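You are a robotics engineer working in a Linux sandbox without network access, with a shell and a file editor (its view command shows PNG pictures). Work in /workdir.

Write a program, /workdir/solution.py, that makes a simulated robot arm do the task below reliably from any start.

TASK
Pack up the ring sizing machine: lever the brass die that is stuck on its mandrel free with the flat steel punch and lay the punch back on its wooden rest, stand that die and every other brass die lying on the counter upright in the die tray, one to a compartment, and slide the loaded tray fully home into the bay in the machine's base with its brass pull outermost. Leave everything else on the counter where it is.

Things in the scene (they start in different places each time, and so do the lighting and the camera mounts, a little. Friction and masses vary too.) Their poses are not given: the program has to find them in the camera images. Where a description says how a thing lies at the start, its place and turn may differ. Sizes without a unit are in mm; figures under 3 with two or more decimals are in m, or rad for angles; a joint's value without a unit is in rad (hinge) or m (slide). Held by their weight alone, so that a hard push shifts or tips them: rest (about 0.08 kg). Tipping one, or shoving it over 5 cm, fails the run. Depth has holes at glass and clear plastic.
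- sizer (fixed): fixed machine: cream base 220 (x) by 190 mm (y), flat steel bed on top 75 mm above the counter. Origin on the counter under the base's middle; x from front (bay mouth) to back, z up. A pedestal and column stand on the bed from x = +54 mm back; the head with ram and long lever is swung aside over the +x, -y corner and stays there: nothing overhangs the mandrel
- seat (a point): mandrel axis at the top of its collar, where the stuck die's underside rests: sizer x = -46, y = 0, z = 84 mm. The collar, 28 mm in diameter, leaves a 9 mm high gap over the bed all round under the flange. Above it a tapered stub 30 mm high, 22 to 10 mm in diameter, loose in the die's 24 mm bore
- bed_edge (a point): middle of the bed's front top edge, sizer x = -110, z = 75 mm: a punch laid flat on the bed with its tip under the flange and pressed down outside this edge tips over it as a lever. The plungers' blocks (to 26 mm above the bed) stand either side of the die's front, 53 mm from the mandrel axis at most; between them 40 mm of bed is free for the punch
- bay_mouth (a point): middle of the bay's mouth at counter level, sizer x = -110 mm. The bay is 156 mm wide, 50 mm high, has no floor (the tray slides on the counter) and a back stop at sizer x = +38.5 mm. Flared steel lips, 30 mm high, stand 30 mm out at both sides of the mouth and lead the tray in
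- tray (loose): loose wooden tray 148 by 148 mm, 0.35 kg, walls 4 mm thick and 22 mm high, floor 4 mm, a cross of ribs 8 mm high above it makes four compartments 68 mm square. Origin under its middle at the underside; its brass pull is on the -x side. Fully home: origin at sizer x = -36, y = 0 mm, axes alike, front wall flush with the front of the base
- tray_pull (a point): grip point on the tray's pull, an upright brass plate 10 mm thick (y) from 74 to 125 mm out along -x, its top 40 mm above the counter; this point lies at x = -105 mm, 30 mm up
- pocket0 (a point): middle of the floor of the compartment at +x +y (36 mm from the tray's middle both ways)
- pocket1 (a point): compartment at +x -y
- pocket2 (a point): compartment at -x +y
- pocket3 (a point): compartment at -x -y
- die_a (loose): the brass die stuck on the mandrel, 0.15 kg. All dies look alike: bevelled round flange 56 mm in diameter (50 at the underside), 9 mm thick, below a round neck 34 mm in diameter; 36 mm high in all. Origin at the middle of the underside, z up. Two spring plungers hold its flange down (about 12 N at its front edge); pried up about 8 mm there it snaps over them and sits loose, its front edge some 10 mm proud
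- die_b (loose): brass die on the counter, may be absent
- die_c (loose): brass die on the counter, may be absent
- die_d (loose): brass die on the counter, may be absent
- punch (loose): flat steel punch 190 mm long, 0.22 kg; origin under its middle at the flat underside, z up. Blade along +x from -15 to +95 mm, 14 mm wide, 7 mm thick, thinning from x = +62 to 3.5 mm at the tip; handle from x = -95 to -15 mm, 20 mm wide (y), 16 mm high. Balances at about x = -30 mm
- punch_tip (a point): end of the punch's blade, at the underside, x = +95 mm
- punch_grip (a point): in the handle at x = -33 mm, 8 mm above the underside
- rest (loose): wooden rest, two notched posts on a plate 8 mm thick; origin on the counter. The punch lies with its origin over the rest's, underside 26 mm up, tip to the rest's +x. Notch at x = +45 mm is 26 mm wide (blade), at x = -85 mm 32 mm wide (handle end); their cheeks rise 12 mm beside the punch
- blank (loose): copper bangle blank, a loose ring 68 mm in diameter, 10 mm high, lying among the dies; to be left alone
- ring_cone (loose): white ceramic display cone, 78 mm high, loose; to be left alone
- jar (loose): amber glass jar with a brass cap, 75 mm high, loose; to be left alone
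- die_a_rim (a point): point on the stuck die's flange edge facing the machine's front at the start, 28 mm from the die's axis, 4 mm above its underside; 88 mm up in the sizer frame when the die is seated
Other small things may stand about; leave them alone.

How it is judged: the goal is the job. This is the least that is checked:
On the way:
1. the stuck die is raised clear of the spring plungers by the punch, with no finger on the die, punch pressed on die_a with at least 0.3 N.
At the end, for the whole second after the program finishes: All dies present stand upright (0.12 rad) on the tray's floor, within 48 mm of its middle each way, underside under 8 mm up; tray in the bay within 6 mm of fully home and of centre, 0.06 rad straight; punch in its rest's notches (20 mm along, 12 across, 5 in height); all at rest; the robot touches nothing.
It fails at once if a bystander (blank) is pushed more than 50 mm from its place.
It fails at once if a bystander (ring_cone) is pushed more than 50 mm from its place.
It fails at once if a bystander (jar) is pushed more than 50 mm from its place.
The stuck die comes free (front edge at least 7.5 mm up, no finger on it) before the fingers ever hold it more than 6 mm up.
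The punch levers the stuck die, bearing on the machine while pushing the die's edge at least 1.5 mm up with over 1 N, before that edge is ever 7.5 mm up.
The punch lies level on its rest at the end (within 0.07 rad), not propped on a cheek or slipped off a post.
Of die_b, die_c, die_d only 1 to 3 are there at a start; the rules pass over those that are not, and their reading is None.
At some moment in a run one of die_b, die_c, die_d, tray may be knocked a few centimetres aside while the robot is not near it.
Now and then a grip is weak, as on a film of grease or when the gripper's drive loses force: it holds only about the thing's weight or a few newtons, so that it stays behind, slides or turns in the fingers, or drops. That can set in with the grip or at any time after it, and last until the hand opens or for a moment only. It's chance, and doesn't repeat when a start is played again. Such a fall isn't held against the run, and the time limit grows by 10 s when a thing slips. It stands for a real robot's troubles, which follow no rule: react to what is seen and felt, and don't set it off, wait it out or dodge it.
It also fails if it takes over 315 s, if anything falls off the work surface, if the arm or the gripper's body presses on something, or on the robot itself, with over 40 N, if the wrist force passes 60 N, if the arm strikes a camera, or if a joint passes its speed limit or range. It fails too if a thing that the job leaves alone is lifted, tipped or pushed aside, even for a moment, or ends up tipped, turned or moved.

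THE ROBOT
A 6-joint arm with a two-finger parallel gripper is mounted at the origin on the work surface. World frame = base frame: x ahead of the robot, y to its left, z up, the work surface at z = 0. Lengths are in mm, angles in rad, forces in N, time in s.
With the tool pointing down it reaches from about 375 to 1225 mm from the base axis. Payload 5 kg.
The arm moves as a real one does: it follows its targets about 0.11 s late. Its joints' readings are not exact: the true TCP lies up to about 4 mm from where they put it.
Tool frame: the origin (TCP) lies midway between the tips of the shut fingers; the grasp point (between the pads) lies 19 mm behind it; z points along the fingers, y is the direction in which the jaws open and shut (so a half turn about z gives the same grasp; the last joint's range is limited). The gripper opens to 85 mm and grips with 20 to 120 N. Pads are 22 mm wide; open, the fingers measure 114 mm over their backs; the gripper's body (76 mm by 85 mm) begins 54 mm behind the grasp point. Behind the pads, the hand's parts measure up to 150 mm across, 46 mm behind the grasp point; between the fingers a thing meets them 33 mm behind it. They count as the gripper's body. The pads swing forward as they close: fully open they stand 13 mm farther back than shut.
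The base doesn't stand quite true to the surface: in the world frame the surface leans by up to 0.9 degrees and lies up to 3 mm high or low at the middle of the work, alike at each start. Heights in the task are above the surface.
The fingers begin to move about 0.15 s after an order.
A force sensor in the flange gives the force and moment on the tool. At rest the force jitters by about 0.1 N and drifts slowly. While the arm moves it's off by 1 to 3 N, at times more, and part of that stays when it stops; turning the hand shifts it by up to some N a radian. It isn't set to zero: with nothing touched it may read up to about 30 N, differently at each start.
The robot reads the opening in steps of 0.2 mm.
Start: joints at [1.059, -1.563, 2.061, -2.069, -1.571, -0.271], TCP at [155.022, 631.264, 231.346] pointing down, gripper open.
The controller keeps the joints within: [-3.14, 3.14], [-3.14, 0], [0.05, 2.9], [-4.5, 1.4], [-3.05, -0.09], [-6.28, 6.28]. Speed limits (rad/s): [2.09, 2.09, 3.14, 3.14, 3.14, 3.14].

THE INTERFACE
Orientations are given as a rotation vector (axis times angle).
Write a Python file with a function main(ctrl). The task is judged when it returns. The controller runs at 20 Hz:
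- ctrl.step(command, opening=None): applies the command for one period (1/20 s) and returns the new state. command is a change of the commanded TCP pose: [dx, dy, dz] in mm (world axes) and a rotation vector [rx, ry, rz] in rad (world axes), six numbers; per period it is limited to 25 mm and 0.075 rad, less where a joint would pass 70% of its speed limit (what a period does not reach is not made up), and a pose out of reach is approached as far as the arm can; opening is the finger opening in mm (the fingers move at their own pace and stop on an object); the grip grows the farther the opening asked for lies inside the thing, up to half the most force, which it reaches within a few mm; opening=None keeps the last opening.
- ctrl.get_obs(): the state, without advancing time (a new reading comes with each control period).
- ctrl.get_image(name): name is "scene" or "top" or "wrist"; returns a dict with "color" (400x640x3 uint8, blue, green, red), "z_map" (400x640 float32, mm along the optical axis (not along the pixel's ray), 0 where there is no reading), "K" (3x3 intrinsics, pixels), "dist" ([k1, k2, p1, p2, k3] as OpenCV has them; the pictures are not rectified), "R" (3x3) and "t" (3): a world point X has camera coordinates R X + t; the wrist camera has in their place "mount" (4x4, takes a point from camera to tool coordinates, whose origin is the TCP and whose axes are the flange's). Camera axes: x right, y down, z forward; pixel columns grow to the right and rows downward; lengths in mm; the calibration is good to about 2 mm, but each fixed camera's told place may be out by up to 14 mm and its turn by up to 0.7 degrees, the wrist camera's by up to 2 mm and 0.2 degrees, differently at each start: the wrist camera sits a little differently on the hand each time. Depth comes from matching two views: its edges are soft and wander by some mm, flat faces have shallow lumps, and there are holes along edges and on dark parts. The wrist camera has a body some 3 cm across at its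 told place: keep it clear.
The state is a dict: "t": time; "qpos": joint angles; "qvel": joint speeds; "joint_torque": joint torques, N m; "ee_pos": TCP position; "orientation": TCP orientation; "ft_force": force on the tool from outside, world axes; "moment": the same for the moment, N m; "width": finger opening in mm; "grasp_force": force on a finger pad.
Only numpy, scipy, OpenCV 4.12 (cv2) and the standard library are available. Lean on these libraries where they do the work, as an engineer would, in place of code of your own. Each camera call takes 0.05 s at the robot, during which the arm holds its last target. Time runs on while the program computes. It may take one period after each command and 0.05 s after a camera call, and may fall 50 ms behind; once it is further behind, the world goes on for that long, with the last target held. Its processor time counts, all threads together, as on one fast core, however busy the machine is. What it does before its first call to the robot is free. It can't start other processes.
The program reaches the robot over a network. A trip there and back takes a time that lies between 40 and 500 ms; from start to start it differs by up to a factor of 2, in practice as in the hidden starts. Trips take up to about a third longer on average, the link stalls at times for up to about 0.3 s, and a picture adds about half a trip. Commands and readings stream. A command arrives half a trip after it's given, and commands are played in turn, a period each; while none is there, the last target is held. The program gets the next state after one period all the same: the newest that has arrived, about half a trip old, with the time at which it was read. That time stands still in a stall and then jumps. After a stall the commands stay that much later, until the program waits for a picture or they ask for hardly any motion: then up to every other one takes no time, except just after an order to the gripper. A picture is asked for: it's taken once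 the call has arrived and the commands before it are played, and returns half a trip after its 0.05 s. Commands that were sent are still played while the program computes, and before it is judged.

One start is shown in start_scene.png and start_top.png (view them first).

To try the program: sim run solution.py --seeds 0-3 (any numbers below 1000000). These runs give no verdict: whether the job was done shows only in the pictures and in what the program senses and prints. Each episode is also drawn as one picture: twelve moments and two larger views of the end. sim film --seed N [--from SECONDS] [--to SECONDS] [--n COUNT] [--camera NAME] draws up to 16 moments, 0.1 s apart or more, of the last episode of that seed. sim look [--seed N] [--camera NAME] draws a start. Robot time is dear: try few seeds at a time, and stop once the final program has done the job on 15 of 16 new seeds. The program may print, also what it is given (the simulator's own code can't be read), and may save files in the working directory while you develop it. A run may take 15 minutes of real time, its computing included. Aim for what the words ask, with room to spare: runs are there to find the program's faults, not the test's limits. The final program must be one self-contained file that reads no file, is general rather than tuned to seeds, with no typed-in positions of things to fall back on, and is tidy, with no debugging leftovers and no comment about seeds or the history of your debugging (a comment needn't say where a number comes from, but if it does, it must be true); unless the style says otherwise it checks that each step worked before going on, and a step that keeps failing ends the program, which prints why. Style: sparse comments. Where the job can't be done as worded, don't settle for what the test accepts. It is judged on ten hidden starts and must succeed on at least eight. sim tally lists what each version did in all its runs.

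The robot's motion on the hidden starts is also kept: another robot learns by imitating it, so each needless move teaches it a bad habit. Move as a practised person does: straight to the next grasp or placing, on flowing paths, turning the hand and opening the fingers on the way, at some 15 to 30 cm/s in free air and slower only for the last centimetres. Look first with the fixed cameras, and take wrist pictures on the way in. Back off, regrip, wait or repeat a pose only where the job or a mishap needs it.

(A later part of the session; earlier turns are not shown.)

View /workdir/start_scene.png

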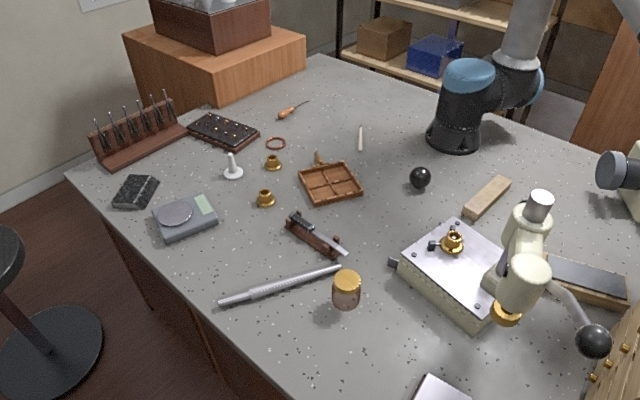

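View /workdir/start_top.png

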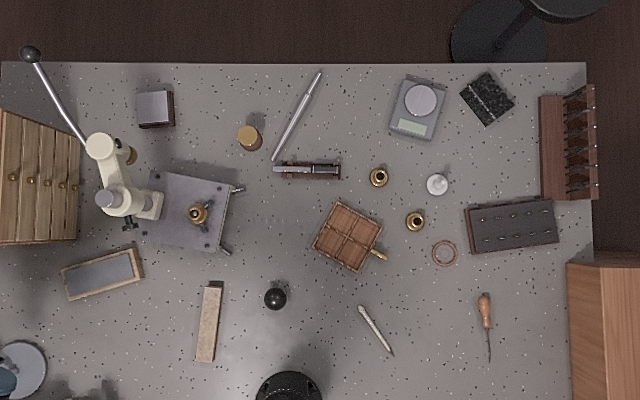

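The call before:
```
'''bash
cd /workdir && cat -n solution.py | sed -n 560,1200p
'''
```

```text
   560	
   561	# ---------------------------------------------------------------- the job
   562	
   563	class Job:
   564	    def __init__(self, ctrl):
   565	        self.robot = Robot(ctrl)
   566	        self.filled = set()
   567	
   568	    def run(self):
   569	        self.survey()
   570	        self.stow(self.free_die(), on_mandrel=True)
   571	        for _ in range(TRIES):
   572	            while self.dies:
   573	                self.dies.sort(key=lambda T: norm(T[:2, 3] - self.tray[:2, 3]))
   574	                self.stow(self.dies.pop(0))
   575	            self.check_load()
   576	            if not self.dies:
   577	                return self.slide_tray()
   578	        raise GiveUp("the dies do not stay in their compartments")
   579	
   580	    # -- finding things
   581	
   582	    def survey(self):
   583	        robot = self.robot
   584	        top = robot.overview()
   585	        self.sizer, self.rest, self.tray = (top.locate(m, hidden=0) for m in (SIZER, LOADED_REST, TRAY))
   586	        if self.sizer is None or self.rest is None or self.tray is None:
   587	            raise GiveUp("the machine, the punch or the tray is not in the top picture")
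   588	        self.dies = top.dies()
   589	        self.approach_machine(top.pts)
   590	        sizer = robot.look().locate(SIZER, self.sizer, reach=40, turn=0.1)
   591	        if sizer is None:
   592	            raise GiveUp("the machine is not where the top camera saw it")
   593	        self.shift = sizer[:3, 3] - self.sizer[:3, 3]
   594	        self.sizer = sizer
   595	        top.pts += self.shift
   596	        for pose in [self.rest, self.tray] + self.dies:
   597	            pose[:3, 3] += self.shift
   598	        self.map_counter(top)
   599	
   600	    def approach_machine(self, pts):
   601	        """Take the shortest arch that clears the column, to look down on the bed."""
   602	        start, goal = self.robot.hand, self.sizer @ frame(EDGE_X, 0, 210)
   603	        x, y, z = local(self.sizer, pts).T
   604	        tall = thin(pts[(gap(x, 0, 200) < 0) & (abs(y) < 120) & (gap(z, 150, 345) < 0)], 300)
   605	        a, b = coords(start), coords(goal)
   606	        side = np.r_[self.sizer[:3, 1], 0, 0, 0]
   607	        u = np.sin(np.linspace(0, np.pi / 2, 25))[:, None]
   608	        arches = []
   609	        for out in range(0, 200, 20):
   610	            for up in range(0, 260, 20):
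   611	                rows = a + u * (b - a) + 2.6 * u * np.sqrt(1 - u) * (out * side + [0, 0, up, 0, 0, 0])
   612	                below = tall[:, 2] > rows[:, 2:3] - 30
   613	                close = norm(tall[:, :2] - rows[:, None, :2], axis=2) < 105
   614	                if not (below & close).any() and norm(rows[:, :2], axis=1).min() > min(390, norm(b[:2]) - 10):
   615	                    arches.append(rows)
   616	        if not arches:
   617	            raise GiveUp("there is no clear way past the machine's column")
   618	        rows = min(arches, key=lambda r: norm(np.diff(r[:, :3], axis=0), axis=1).sum())
   619	        self.robot.move(*[(frame(*row), FAST) for row in rows[1:]])
   620	
   621	    def map_counter(self, top):
   622	        """Note the things to be left alone, and the part of the counter well away from its edges."""
   623	        height, seen = cell_means(top.pts, top.pts[:, 2])
   624	        height = cv2.GaussianBlur(height, (0, 0), 0.7).ravel()
   625	        counter = ndimage.binary_fill_holes(ndimage.binary_closing(seen, iterations=3))
   626	        self.inland = ndimage.distance_transform_edt(counter).ravel() * CELL > 150
   627	        saturation = cell_means(top.pts, top.saturation)[0].ravel()
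   628	        coloured = saturation > np.median(top.saturation) + 40
   629	        self.clutter = np.empty((0, 3))
   630	        self.add_clutter((height > 7) | (coloured & (height > 2.5)), top.pts)
   631	
   632	    def add_clutter(self, occupied, pts):
   633	        """Note the occupied cells that hold nothing the job deals with, each with its highest point."""
   634	        known = [(SIZER, self.sizer), (LOADED_REST, self.rest), (TRAY, self.tray), *((DIE, T) for T in self.dies)]
   635	        for model, pose in known:
   636	            occupied &= ~model.covers(pose, CELLS, 12)
   637	        x, y, _ = local(self.sizer, CELLS).T
   638	        occupied &= ~((gap(x, -152, -100) < 0) & (gap(abs(y), 66, 108) < 0))  # the bay's lips
   639	        labels = ndimage.label(occupied.reshape(GRID), np.ones((3, 3)))[0].ravel()
   640	        occupied &= np.bincount(labels)[labels] > 8
   641	        highest = np.zeros(len(CELLS))
   642	        np.maximum.at(highest, cell_of(pts), pts[:, 2])
   643	        self.clutter = np.vstack([self.clutter, np.c_[CELLS[occupied, :2], highest[occupied]]])
   644	
   645	    @property
   646	    def fixtures(self):
   647	        return (SIZER, self.sizer), (REST, self.rest), (TRAY, self.tray)
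   648	
   649	    def strays(self, view):
   650	        """Mask of the points that belong to nothing known."""
   651	        mask = np.zeros(len(CELLS), bool)
   652	        mask[cell_of(self.clutter)] = True
   653	        mask = ndimage.binary_dilation(mask.reshape(GRID), iterations=2).ravel()
   654	        stray = ~mask[cell_of(view.pts)] & (gap(view.pts[:, 2], 3.5, 135) < 0)
   655	        for model, pose in self.fixtures:
   656	            stray[stray] = model.distance(pose, view.pts[stray]) > 3.5
   657	        return stray
   658	
   659	    def travel(self, goal, hang=0.0, radius=55.0, clear=12.0):
   660	        """Legs to the goal, high enough for what hangs below the fingers."""
   661	        here = self.robot.hand
   662	        line = np.linspace(here[:3, 3], goal[:3, 3], 16)
   663	        floor = np.full(len(line), 42.0)
   664	        close = norm(self.clutter[:, :2] - line[:, None, :2], axis=2) < radius
   665	        floor = np.maximum(floor, (close * np.minimum(self.clutter[:, 2] + 8, 90)).max(1))
   666	        floor[SIZER.covers(self.sizer, line, min(radius, 50))] = 122
   667	        floor += hang + clear
   668	        legs = []
   669	        if here[2, 3] < floor[:4].max():
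   670	            legs.append((at_height(here, floor[:4].max() + 10), FAST))
   671	            line[:, 2] = np.linspace(legs[0][0][2, 3], goal[2, 3], len(line))
   672	        low = np.nonzero(line[1:-1, 2] < floor[1:-1])[0] + 1
   673	        if len(low):
   674	            a, b = coords(here), coords(goal)
   675	            b[3] = a[3] + wrap(b[3] - a[3])
   676	            for k in sorted({low[0] - 1, min(low[-1] + 1, len(line) - 2)}):
   677	                legs.append((at_height(frame(*(a + (b - a) * k / (len(line) - 1))), floor[low].max()), FAST))
   678	        return legs + [(goal, FAST)]
   679	
   680	    def surroundings(self, view, model, pose):
   681	        """What stands round a body that is to be gripped."""
   682	        pts = view.pts[view.steady & (view.pts[:, 2] > 3) & (norm(view.pts - pose[:3, 3], axis=1) < 200)]
   683	        x, y, z = local(self.robot.measured, pts).T
   684	        pts = pts[(model.distance(pose, pts) > 5) & ((z < -10) | (np.hypot(x, y) > 90))]
   685	        return np.vstack([pts, self.clutter[self.clutter[:, 2] > 50]])
   686	
   687	    def above_fixtures(self, hand, opening):
   688	        """The pose, lifted if need be until the fingertips clear counter, machine, rest and tray."""
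   689	        tips = list(itertools.product((-11, 0, 11), np.linspace(-1, 1, 15) * (opening / 2 + 6), (1, 8, 15)))
   690	        for lift in range(60):
   691	            pts = apply(raised(hand, lift), tips)
   692	            if min(pts[:, 2].min(), *(model.distance(pose, pts).min() for model, pose in self.fixtures)) > 2.5:
   693	                break
   694	        return raised(hand, lift)
   695	
   696	    def recover(self, why, opening):
   697	        """Let go and rise, ready to look again."""
   698	        robot = self.robot
   699	        print(f"{robot.state['t']:.0f} s: {why}")
   700	        robot.release(opening)
   701	        x, y, z, yaw, _, _ = coords(robot.hand)
   702	        robot.move((robot.hand @ frame(z=20), FAST), (frame(x, y, max(z + 30, 115), yaw), FAST), limit=np.inf)
   703	
   704	    # -- the punch
   705	
   706	    def free_die(self):
   707	        """Lever the die free and put the punch back; returns what see_stuck_die then sees."""
   708	        for attempt in range(TRIES):
   709	            self.use_punch(PRY_ANGLE + 0.03 * attempt)
   710	            die = self.see_stuck_die()
   711	            if not self.held_down(die):
   712	                return die
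   713	            print("the die is still held down")
   714	        raise GiveUp("the die does not come free")
   715	
   716	    def held_down(self, die):
   717	        return die is not None and apply(inv(self.sizer) @ die, [-28, 0, 0])[2] < SEAT_Z + 5
   718	
   719	    def use_punch(self, angle):
   720	        robot = self.robot
   721	        robot.move(*self.travel(self.rest @ frame(-33, 0, 105)), opening=50)
   722	        view = robot.look()
   723	        rest = view.locate(LOADED_REST, self.rest, reach=30, turn=0.2)
   724	        if rest is None:
   725	            raise GiveUp("the punch is not on its rest")
   726	        self.rest = rest
   727	        punch, view = self.find_punch(view, rest @ frame(z=REST_Z))
   728	        levered = False
   729	        for _ in range(2 * TRIES):
   730	            try:
   731	                grasp = self.take_punch(punch, view)
   732	                if not levered:
   733	                    grasp = self.lever(grasp, angle)
   734	                    levered = True
   735	                self.lay_punch(grasp)
   736	                guess = self.rest @ frame(z=REST_Z)
   737	            except Mishap as why:
   738	                guess = robot.measured @ frame(33, 0, 10)
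   739	                self.recover(why, 50)
   740	            punch, view = self.find_punch(robot.look(), guess)
   741	            x, y, z, yaw, pitch, roll = coords(inv(self.rest) @ punch)
   742	            if levered and abs(x) < 12 and abs(y) < 8 and abs(z - REST_Z) < 3 and norm([yaw / 4, pitch, roll]) < 0.05:
   743	                return
   744	        raise GiveUp("the punch keeps getting away")
   745	
   746	    def find_punch(self, view, guess):
   747	        """The punch's pose, however it lies; looks again from higher up if it is not wholly in view."""
   748	        robot = self.robot
   749	        for attempt in range(TRIES):
   750	            steel = self.strays(view) & ~view.warm
   751	            pts, firm = view.pts[steel], view.pts[steel & view.steady]
   752	            punch = fit(PUNCH, guess, pts)[0]
   753	            if self.bears_out_punch(punch, firm):
   754	                return punch, view
   755	            groups = [group for group in clusters(firm, 100) if np.ptp(group, axis=0).max() > 45][:2]
   756	            for group in groups:
   757	                fits = [fit(PUNCH, start, pts) for start in self.punch_starts(group)]
   758	                fits = [result for result in fits if self.bears_out_punch(result[0], firm)]
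   759	                if fits:
   760	                    return max(fits, key=lambda result: result[1])[0], view
   761	            if groups:
   762	                middle = groups[0].mean(0)
   763	            elif attempt:
   764	                middle = self.spot_from_top(brass=False, default=guess[:3, 3])
   765	            else:
   766	                middle = guess[:3, 3]
   767	            over = frame(*middle[:2], 190 + 30 * attempt, yaw_of(robot.hand)) @ frame(-35)
   768	            robot.move(*self.travel(self.off_column(over)), opening=85)
   769	            view = robot.look()
   770	            self.see_tray(view, needed=False)
   771	        raise GiveUp("the punch cannot be found")
   772	
   773	    @staticmethod
   774	    def punch_starts(group):
   775	        """Poses that put the tip or the butt at either end of an oblong group of points."""
   776	        middle = group.mean(0)
   777	        axis = np.linalg.svd(group - middle, full_matrices=False)[2][0]
   778	        for outward, roll in itertools.product((axis, -axis), np.arange(4) * np.pi / 2):
   779	            end = middle + outward * ((group - middle) @ outward).max()
   780	            heading = frame(*end, np.arctan2(outward[1], outward[0]), -np.arcsin(outward[2]))
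   781	            yield heading @ frame(-TIP_X, 0, -5, roll=roll) @ frame(z=-3)
   782	            yield heading @ frame(-TIP_X, 0, -7, np.pi, roll=roll) @ frame(z=-8)
   783	
   784	    @staticmethod
   785	    def bears_out_punch(pose, pts):
   786	        """Whether the wide handle and the narrow blade are both seen, with few points out of place."""
   787	        pts = pts[PUNCH.distance(pose, pts) < 12]
   788	        x, y, _ = local(frame(*pose[:3, 3], yaw_of(pose)), pts[PUNCH.explains(pose, pts, 1)]).T
   789	        seen = np.unique(x // 8)
   790	        if (seen < -2).sum() < 6 or (seen >= 0).sum() < 7 or len(x) < 0.76 * len(pts):
   791	            return False
   792	        return y[x < -20].std() > 1.1 * y[x > 0].std()
   793	
   794	    def spot_from_top(self, brass, default):
   795	        """Where the top camera sees the largest stray thing of brass, or of steel."""
   796	        top = self.robot.overview()
   797	        top.pts += self.shift
   798	        stray = self.strays(top) & (top.brass if brass else ~top.warm) & (top.pts[:, 2] > 7) & top.steady
   799	        for model, pose in self.fixtures:
   800	            stray &= model.distance(pose, top.pts) > 7
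   801	        groups = clusters(top.pts[stray], 25)
   802	        return groups[0].mean(0) if groups else default
   803	
   804	    def off_column(self, pose):
   805	        """The pose, drawn back if need be so that the camera keeps clear of the column."""
   806	        x, y, _ = local(self.sizer, pose[:3, 3])
   807	        back = max(x + 80, 0) if abs(y) < 260 else 0
   808	        return frame(*(-back * self.sizer[:3, 0])) @ pose
   809	
   810	    def take_punch(self, punch, view):
   811	        """Grip the handle where there is room for the fingers; returns the punch's pose in the hand."""
   812	        robot = self.robot
   813	        yaw, pitch, roll = coords(punch)[3:]
   814	        if abs(roll) > 0.8:
   815	            raise GiveUp("the punch has fallen on its back or side, and the hand cannot turn it over")
   816	        around = self.surroundings(view, PUNCH, punch)
   817	        options = []
   818	        for x, depth, opening in itertools.product((-33, -45, -57), (17, 11, 5, -2), (34, 28)):
   819	            point = apply(punch, [x, 0, 8])
   820	            hand = frame(*point, yaw, np.clip(pitch, -0.3, 0.3), np.clip(roll, -0.3, 0.3))
   821	            hand = self.above_fixtures(hand @ frame(z=-depth), opening)
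   822	            depth = local(hand, point)[2]
   823	            if depth > -3.5 and hand_room(hand, opening, around) > 1:
< truncated lines 265-354 >
...913	        robot.move(*self.travel(self.sizer @ frame(SEAT_X - 20, 0, 165, 0, LEAN)), opening=56)
   914	        view = robot.look()
   915	        die, count = fit(DIE, self.sizer @ frame(SEAT_X, 0, SEAT_Z + 3, 0, 0.12), view.pts[view.brass])
   916	        if count < 300 or norm(local(self.sizer, die[:3, 3])[:2] - [SEAT_X, 0]) > 9:
   917	            return None
   918	        return spun_to(die, yaw_of(self.sizer))
   919	
   920	    def stow(self, die, on_mandrel=False):
   921	        robot = self.robot
   922	        for _ in range(TRIES + 2):
   923	            if die is None:
   924	                die, on_mandrel = self.sizer @ frame(EDGE_X), False
   925	            try:
   926	                if on_mandrel:
   927	                    grasp = self.take_stuck_die(die)
   928	                else:
   929	                    die, view = self.find_die(die)
   930	                    pocket = self.pocket_of(die)
   931	                    if pocket is not None:
   932	                        return self.filled.add(pocket)
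   933	                    grasp = self.take_die(die, view)
   934	                if tilt_of(grasp) < 0.6:
   935	                    return self.place_die(grasp)
   936	                die = self.right_die(grasp)
   937	            except Mishap as why:
   938	                die = at_height(robot.measured, 0)
   939	                self.recover(why, np.clip(robot.state["width"] + 14, 48, 85))
   940	                on_mandrel = norm(local(self.sizer, die[:3, 3])[:2] - [SEAT_X, 0]) < 35
   941	                if on_mandrel:
   942	                    die = self.see_stuck_die()
   943	                    if self.held_down(die):
   944	                        die = self.free_die()
   945	        raise GiveUp("a die keeps getting away")
   946	
   947	    def pocket_of(self, die):
   948	        """The compartment that the die stands in, if any."""
   949	        x, y, z = local(self.tray, die[:3, 3])
   950	        if max(abs(x), abs(y)) < 46 and 2 < z < 7 and tilt_of(die) < 0.08:
   951	            return int(np.argmin(norm(np.array(POCKETS) - [x, y], axis=1)))
   952	        return None
   953	
   954	    def loose_die(self, view, near):
   955	        """The nearest die in view that is neither stowed nor waiting its turn, however it lies."""
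   956	        pts = view.pts[self.strays(view) & view.brass]
   957	        for place in [self.tray @ frame(*POCKETS[pocket], 4) for pocket in self.filled] + self.dies:
   958	            pts = pts[DIE.distance(fit(DIE, place, pts, free=(1, 1, 0, 0, 0, 0))[0], pts) > 5]
   959	        lies = [(0, np.pi), *itertools.product(np.arange(10) * np.pi / 5, (0.6, 1.4, 2.0))]
   960	        for group in sorted(clusters(pts, 150), key=lambda g: norm(g[:, :2] - near[:2, 3], axis=1).mean())[:3]:
   961	            top = np.percentile(group[:, 2], 98)
   962	            for attempt in ([(0, 0)], lies):
   963	                starts = [frame(*group[:, :2].mean(0), 0, *lie) @ frame(z=-13) for lie in attempt]
   964	                fits = [fit(DIE, raised(T, top - apply(T, RIMS)[:, 2].max()), group, bands=(25, 10, 4)) for T in starts]
   965	                die, count = max(fits, key=lambda result: result[1])
   966	                if count > max(130, 0.7 * (DIE.distance(die, group) < 12).sum()) and apply(die, RIMS)[:, 2].min() > -3:
   967	                    return die
   968	        return None
   969	
   970	    def find_die(self, guess):
   971	        """Look down on where the die should be, then from higher up, then where the top camera sees brass."""
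   972	        robot = self.robot
   973	        for height in (95, 170, 200, 200):
   974	            over = frame(*guess[:2, 3], height, yaw_of(robot.hand))
   975	            if SIZER.covers(self.sizer, over[None, :3, 3], 40)[0]:
   976	                over = self.off_column(at_height(over, max(height, 165)))
   977	            robot.move(*self.travel(over), opening=56)
   978	            view = robot.look()
   979	            self.see_tray(view, needed=False)
   980	            die = self.loose_die(view, guess)
   981	            if die is not None and height < 200 and norm(die[:2, 3] - guess[:2, 3]) > 90:
   982	                guess = die
   983	            elif die is not None:
   984	                return die, view
   985	            elif height > 100:
   986	                guess = frame(*self.spot_from_top(brass=True, default=guess[:3, 3]))
   987	        raise GiveUp("a die cannot be found")
   988	
   989	    def take_stuck_die(self, die):
   990	        robot = self.robot
   991	        hand = frame(*apply(die, [0, 0, NECK_GRIP + 2]), yaw_of(self.sizer), LEAN)
   992	        robot.move((hand @ frame(z=22), FAST), (hand, NEAR), opening=48, blend=15)
   993	        robot.grip(NECK)
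   994	        robot.queue((raised(hand, 14), NEAR), (raised(hand, 50), FAST))
   995	        return inv(hand) @ die
   996	
   997	    def take_die(self, die, view):
   998	        """Grip the neck, or the flange of a die that has fallen over; returns the die's pose in the hand."""
   999	        robot = self.robot
  1000	        tilt, yaw = tilt_of(die), yaw_of(robot.hand)
  1001	        width, point = (FLANGE, apply(die, [0, 0, 5])) if tilt > 1.1 else (NECK, apply(die, [0, 0, NECK_GRIP + 8]))
  1002	        if min(tilt, np.pi - tilt) < 0.15:
  1003	            headings = yaw + np.linspace(-1.5, 1.5, 13)
  1004	        else:
  1005	            headings = np.arctan2(die[1, 2], die[0, 2]) + np.array([0, np.pi])
  1006	        around = self.surroundings(view, DIE, die)
  1007	
  1008	        def hand_at(heading):
  1009	            lean = np.arctan2(die[:2, 2] @ [np.cos(heading), np.sin(heading)], die[2, 2])
  1010	            return frame(*point, heading, np.clip(lean, -0.55, 0.55) * (tilt > 0.15)) @ frame(z=-8)
  1011	
  1012	        def cost(heading):
  1013	            room = hand_room(hand_at(heading), width + 16, around)
  1014	            return abs(wrap(heading - yaw)) + 0.5 * max(8 - room, 0)
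  1015	
  1016	        hand = self.above_fixtures(hand_at(min(headings, key=cost)), width + 16)
  1017	        while hand_room(hand, width + 16, around) < 0.5:
  1018	            hand = hand @ frame(z=1)
  1019	            if local(hand, point)[2] < -4:
  1020	                raise GiveUp("a die lies where the fingers cannot get at it")
  1021	        legs = self.travel(raised(hand, 60)) if norm(hand[:2, 3] - robot.hand[:2, 3]) > 45 else []
  1022	        robot.move(*legs, (hand @ frame(z=40), FAST), (hand @ frame(z=12), FAST), (hand, NEAR),
  1023	                   opening=width + 16, blend=20)
  1024	        robot.grip(width)
  1025	        return inv(hand) @ die
  1026	
  1027	    def free_spot(self, attitude):
  1028	        """The nearest place on the counter with room for a die and a hand that leans this way."""
  1029	        here, lean = self.robot.hand[:3, 3], attitude[:3, 2] * [1, 1, 0]
  1030	        spots = CELLS[self.inland & (norm(CELLS - here, axis=1) < 400) & (CELLS[:, 0] > 380)][::3]
  1031	        spots = spots[norm(spots + 300 * lean, axis=1) > 400]
  1032	        clutter = spatial.KDTree(self.clutter[:, :2])
  1033	        for offset in (-40, 0, 90):
  1034	            pts = spots + offset * lean
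  1035	            free = clutter.query(pts[:, :2])[0] > 50
  1036	            for model, pose in [*self.fixtures, *((DIE, T) for T in self.dies)]:
  1037	                free &= model.distance(pose, pts) > (110 if model is SIZER else 50)
  1038	            spots = spots[free]
  1039	        if not len(spots):
  1040	            raise GiveUp("there is no room on the counter to right a fallen die")
  1041	        return spots[np.argmin(norm(spots - here, axis=1))]
  1042	
  1043	    def right_die(self, grasp):
  1044	        """Turn a fallen die toward upright and let it settle on a free part of the counter."""
  1045	        robot = self.robot
  1046	        attitude = frame(yaw=yaw_of(robot.hand), pitch=-0.7 * np.sign(grasp[0, 2]))
  1047	        spot = self.free_spot(attitude)
  1048	        hand = frame(*spot) @ attitude
  1049	        hand = raised(hand, max(1.5 - apply(hand @ grasp, RIMS)[:, 2].min(), 10))
  1050	        robot.move(*self.travel(raised(hand, 30), hang=35), (hand, NEAR), blend=20, limit=14)
  1051	        robot.release(robot.state["width"] + 22)
  1052	        robot.queue((hand @ frame(z=45), FAST))
  1053	        return frame(*spot)
  1054	
  1055	    def place_die(self, grasp):
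  1056	        robot = self.robot
  1057	
  1058	        def holding(pocket, height):
  1059	            spot = apply(self.tray, [*POCKETS[pocket], height])
  1060	            return frame(*spot, yaw_of(robot.hand)) @ inv(spun_to(grasp, 0))
  1061	
  1062	        free = [k for k in range(len(POCKETS)) if k not in self.filled]
  1063	        free.sort(key=lambda k: (POCKETS[k][0], norm(holding(k, 0)[:2, 3] - robot.hand[:2, 3])))
  1064	        over = frame(*(-15 * robot.hand[:3, 0])) @ holding(free[0], 62)
  1065	        robot.move(*self.travel(over, hang=NECK_GRIP + 3))
  1066	        view = robot.look()
  1067	        pts = view.pts[view.brass & (view.pts[:, 2] > 44)]
  1068	        die, count = max((fit(DIE, raised(robot.measured @ grasp, dz), pts) for dz in (0, -12)),
  1069	                         key=lambda result: result[1])
  1070	        if count < 200:
  1071	            raise Mishap("the die is not in the hand")
  1072	        grasp = inv(robot.measured) @ die
  1073	        self.see_tray(view)
  1074	        inside = local(self.tray, view.pts[view.steady & (gap(view.pts[:, 2], 9, 62) < 0)
  1075	                                           & (DIE.distance(die, view.pts) > 6)])[:, :2]
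  1076	        pocket = next((k for k in free if (norm(inside - POCKETS[k], axis=1) < 28).sum() < 25), None)
  1077	        if pocket is None:
  1078	            raise GiveUp("no compartment is empty")
  1079	        hand = holding(pocket, 5)
  1080	        robot.move((raised(hand, 45), FAST), (raised(hand, 8), 110), (hand, 35), blend=12, limit=14)
  1081	        robot.release(46)
  1082	        robot.queue((raised(hand, 35), FAST))
  1083	        self.filled.add(pocket)
  1084	
  1085	    # -- the tray
  1086	
  1087	    def see_tray(self, view, needed=True):
  1088	        tray = view.locate(TRAY, self.tray, 70, least=0.35 if needed else 0.55, hidden=0.9 if needed else 0.4)
  1089	        if tray is not None:
  1090	            self.tray = tray
  1091	        elif needed:
  1092	            raise GiveUp("the tray cannot be found")
  1093	
  1094	    def see_pull(self, view):
  1095	        """Find the tray by its pull, which is all that shows of it in the bay."""
  1096	        pts = view.pts[view.brass & (gap(view.pts[:, 2], 37.5, 43) < 0)]
  1097	        for group in clusters(pts[norm(pts - apply(self.tray, PULL_GRIP), axis=1) < 200], 40):
  1098	            middle = group.mean(0)
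  1099	            axes = np.linalg.svd(group[:, :2] - middle[:2], full_matrices=False)[2]
  1100	            axes *= np.sign(axes[0] @ self.sizer[:2, 0])
  1101	            along, across = axes @ (group - middle)[:, :2].T
  1102	            if across.std() < 4 < along.std():
  1103	                self.tray = frame(*middle[:2], 0, np.arctan2(axes[0, 1], axes[0, 0])) @ frame(along.min() + 124)
  1104	                if local(self.sizer, self.tray[:3, 3])[0] > -90:
  1105	                    return
  1106	        self.see_tray(view)
  1107	
  1108	    def check_load(self):
  1109	        """Look at the tray on the way to its pull; dies that do not stand right go back on the list."""
  1110	        robot = self.robot
  1111	        robot.move(*self.travel(self.tray @ frame(-75, 0, 115)), opening=36)
  1112	        view = robot.look()
  1113	        self.see_tray(view)
  1114	        for pocket in sorted(self.filled):
  1115	            die, count = fit(DIE, self.tray @ frame(*POCKETS[pocket], 4), view.pts[view.brass])
  1116	            if count < 100 or self.pocket_of(die) != pocket:
  1117	                print(f"a die does not stand in compartment {pocket}")
  1118	                self.filled.remove(pocket)
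  1119	                self.dies.append(die)
  1120	        low = view.pts[view.steady & (view.pts[:, 2] < 90)]
  1121	        self.add_clutter(cell_means(low, low[:, 2])[0].ravel() > 4, low)
  1122	
  1123	    def plan_tray(self):
  1124	        start = coords(inv(self.sizer) @ self.tray)[[0, 1, 3]]
  1125	        rest = apply(inv(self.sizer) @ self.rest, REST_OUTLINE)
  1126	        clutter = local(self.sizer, self.clutter)
  1127	        clutter = clutter[(gap(clutter[:, 0], start[0] - 190, -100) < 0)
  1128	                          & (gap(clutter[:, 1], min(start[1], 0) - 160, max(start[1], 0) + 160) < 0)]
  1129	        low = TRAY_FOOTPRINT + FINGER_FOOTPRINT
  1130	        obstacles = [(BAY_SIDE, TRAY_FOOTPRINT, 12, -0.3), (BAY_SIDE * [1, -1], TRAY_FOOTPRINT, 12, -0.3),
  1131	                     (rest, low, 18, 2), (thin(clutter, 600), low, 22, 4),
  1132	                     (thin(clutter[clutter[:, 2] > 55], 60), HAND_FOOTPRINT, 10, 0)]
  1133	        path = plan_slide(start, [o for o in obstacles if len(o[0])])
  1134	        if path is None and plan_slide(start, obstacles[:2] + [o for o in obstacles[3:] if len(o[0])]) is not None:
  1135	            raise GiveUp("the punch's rest stands in the tray's way into the bay, and is not to be moved")
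  1136	        if path is None:
  1137	            raise GiveUp("the tray has no clear way into the bay")
  1138	        return path
  1139	
  1140	    def slide_tray(self):
  1141	        robot = self.robot
  1142	        grip = frame(*PULL_GRIP)
  1143	        for _ in range(TRIES):
  1144	            path = self.plan_tray()
  1145	            try:
  1146	                hand = self.tray @ grip
  1147	                robot.move((raised(hand, 45), FAST), (raised(hand, 12), FAST), (hand, NEAR), opening=30, blend=20)
  1148	                robot.grip(PULL)
  1149	                legs = [(self.sizer @ frame(x, y, 1, yaw) @ grip, np.interp(x, *SLIDE_SPEEDS))
  1150	                        for x, y, yaw in path[3::4]]
  1151	                robot.move(*legs, firm=True)
  1152	                robot.release(30)
  1153	                robot.move((raised(robot.hand @ frame(-20), 80), FAST))
  1154	                self.tray = self.sizer @ frame(HOME_X)
  1155	            except Mishap as why:
  1156	                self.tray = at_height(robot.measured @ inv(grip), 0)
  1157	                self.recover(why, 30)
  1158	            self.see_pull(robot.look())
  1159	            x, y, _ = local(self.sizer, apply(self.tray, PULL_GRIP))
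  1160	            if -3.5 < x - PULL_GRIP[0] - HOME_X < 6 and abs(y) < 5:
  1161	                return
  1162	        raise GiveUp("the tray does not go home")
  1163	
  1164	
  1165	def main(ctrl):
  1166	    try:
  1167	        Job(ctrl).run()
  1168	        print("done")
  1169	    except (GiveUp, Mishap) as why:
  1170	        print(f"stopped: {why}")
```

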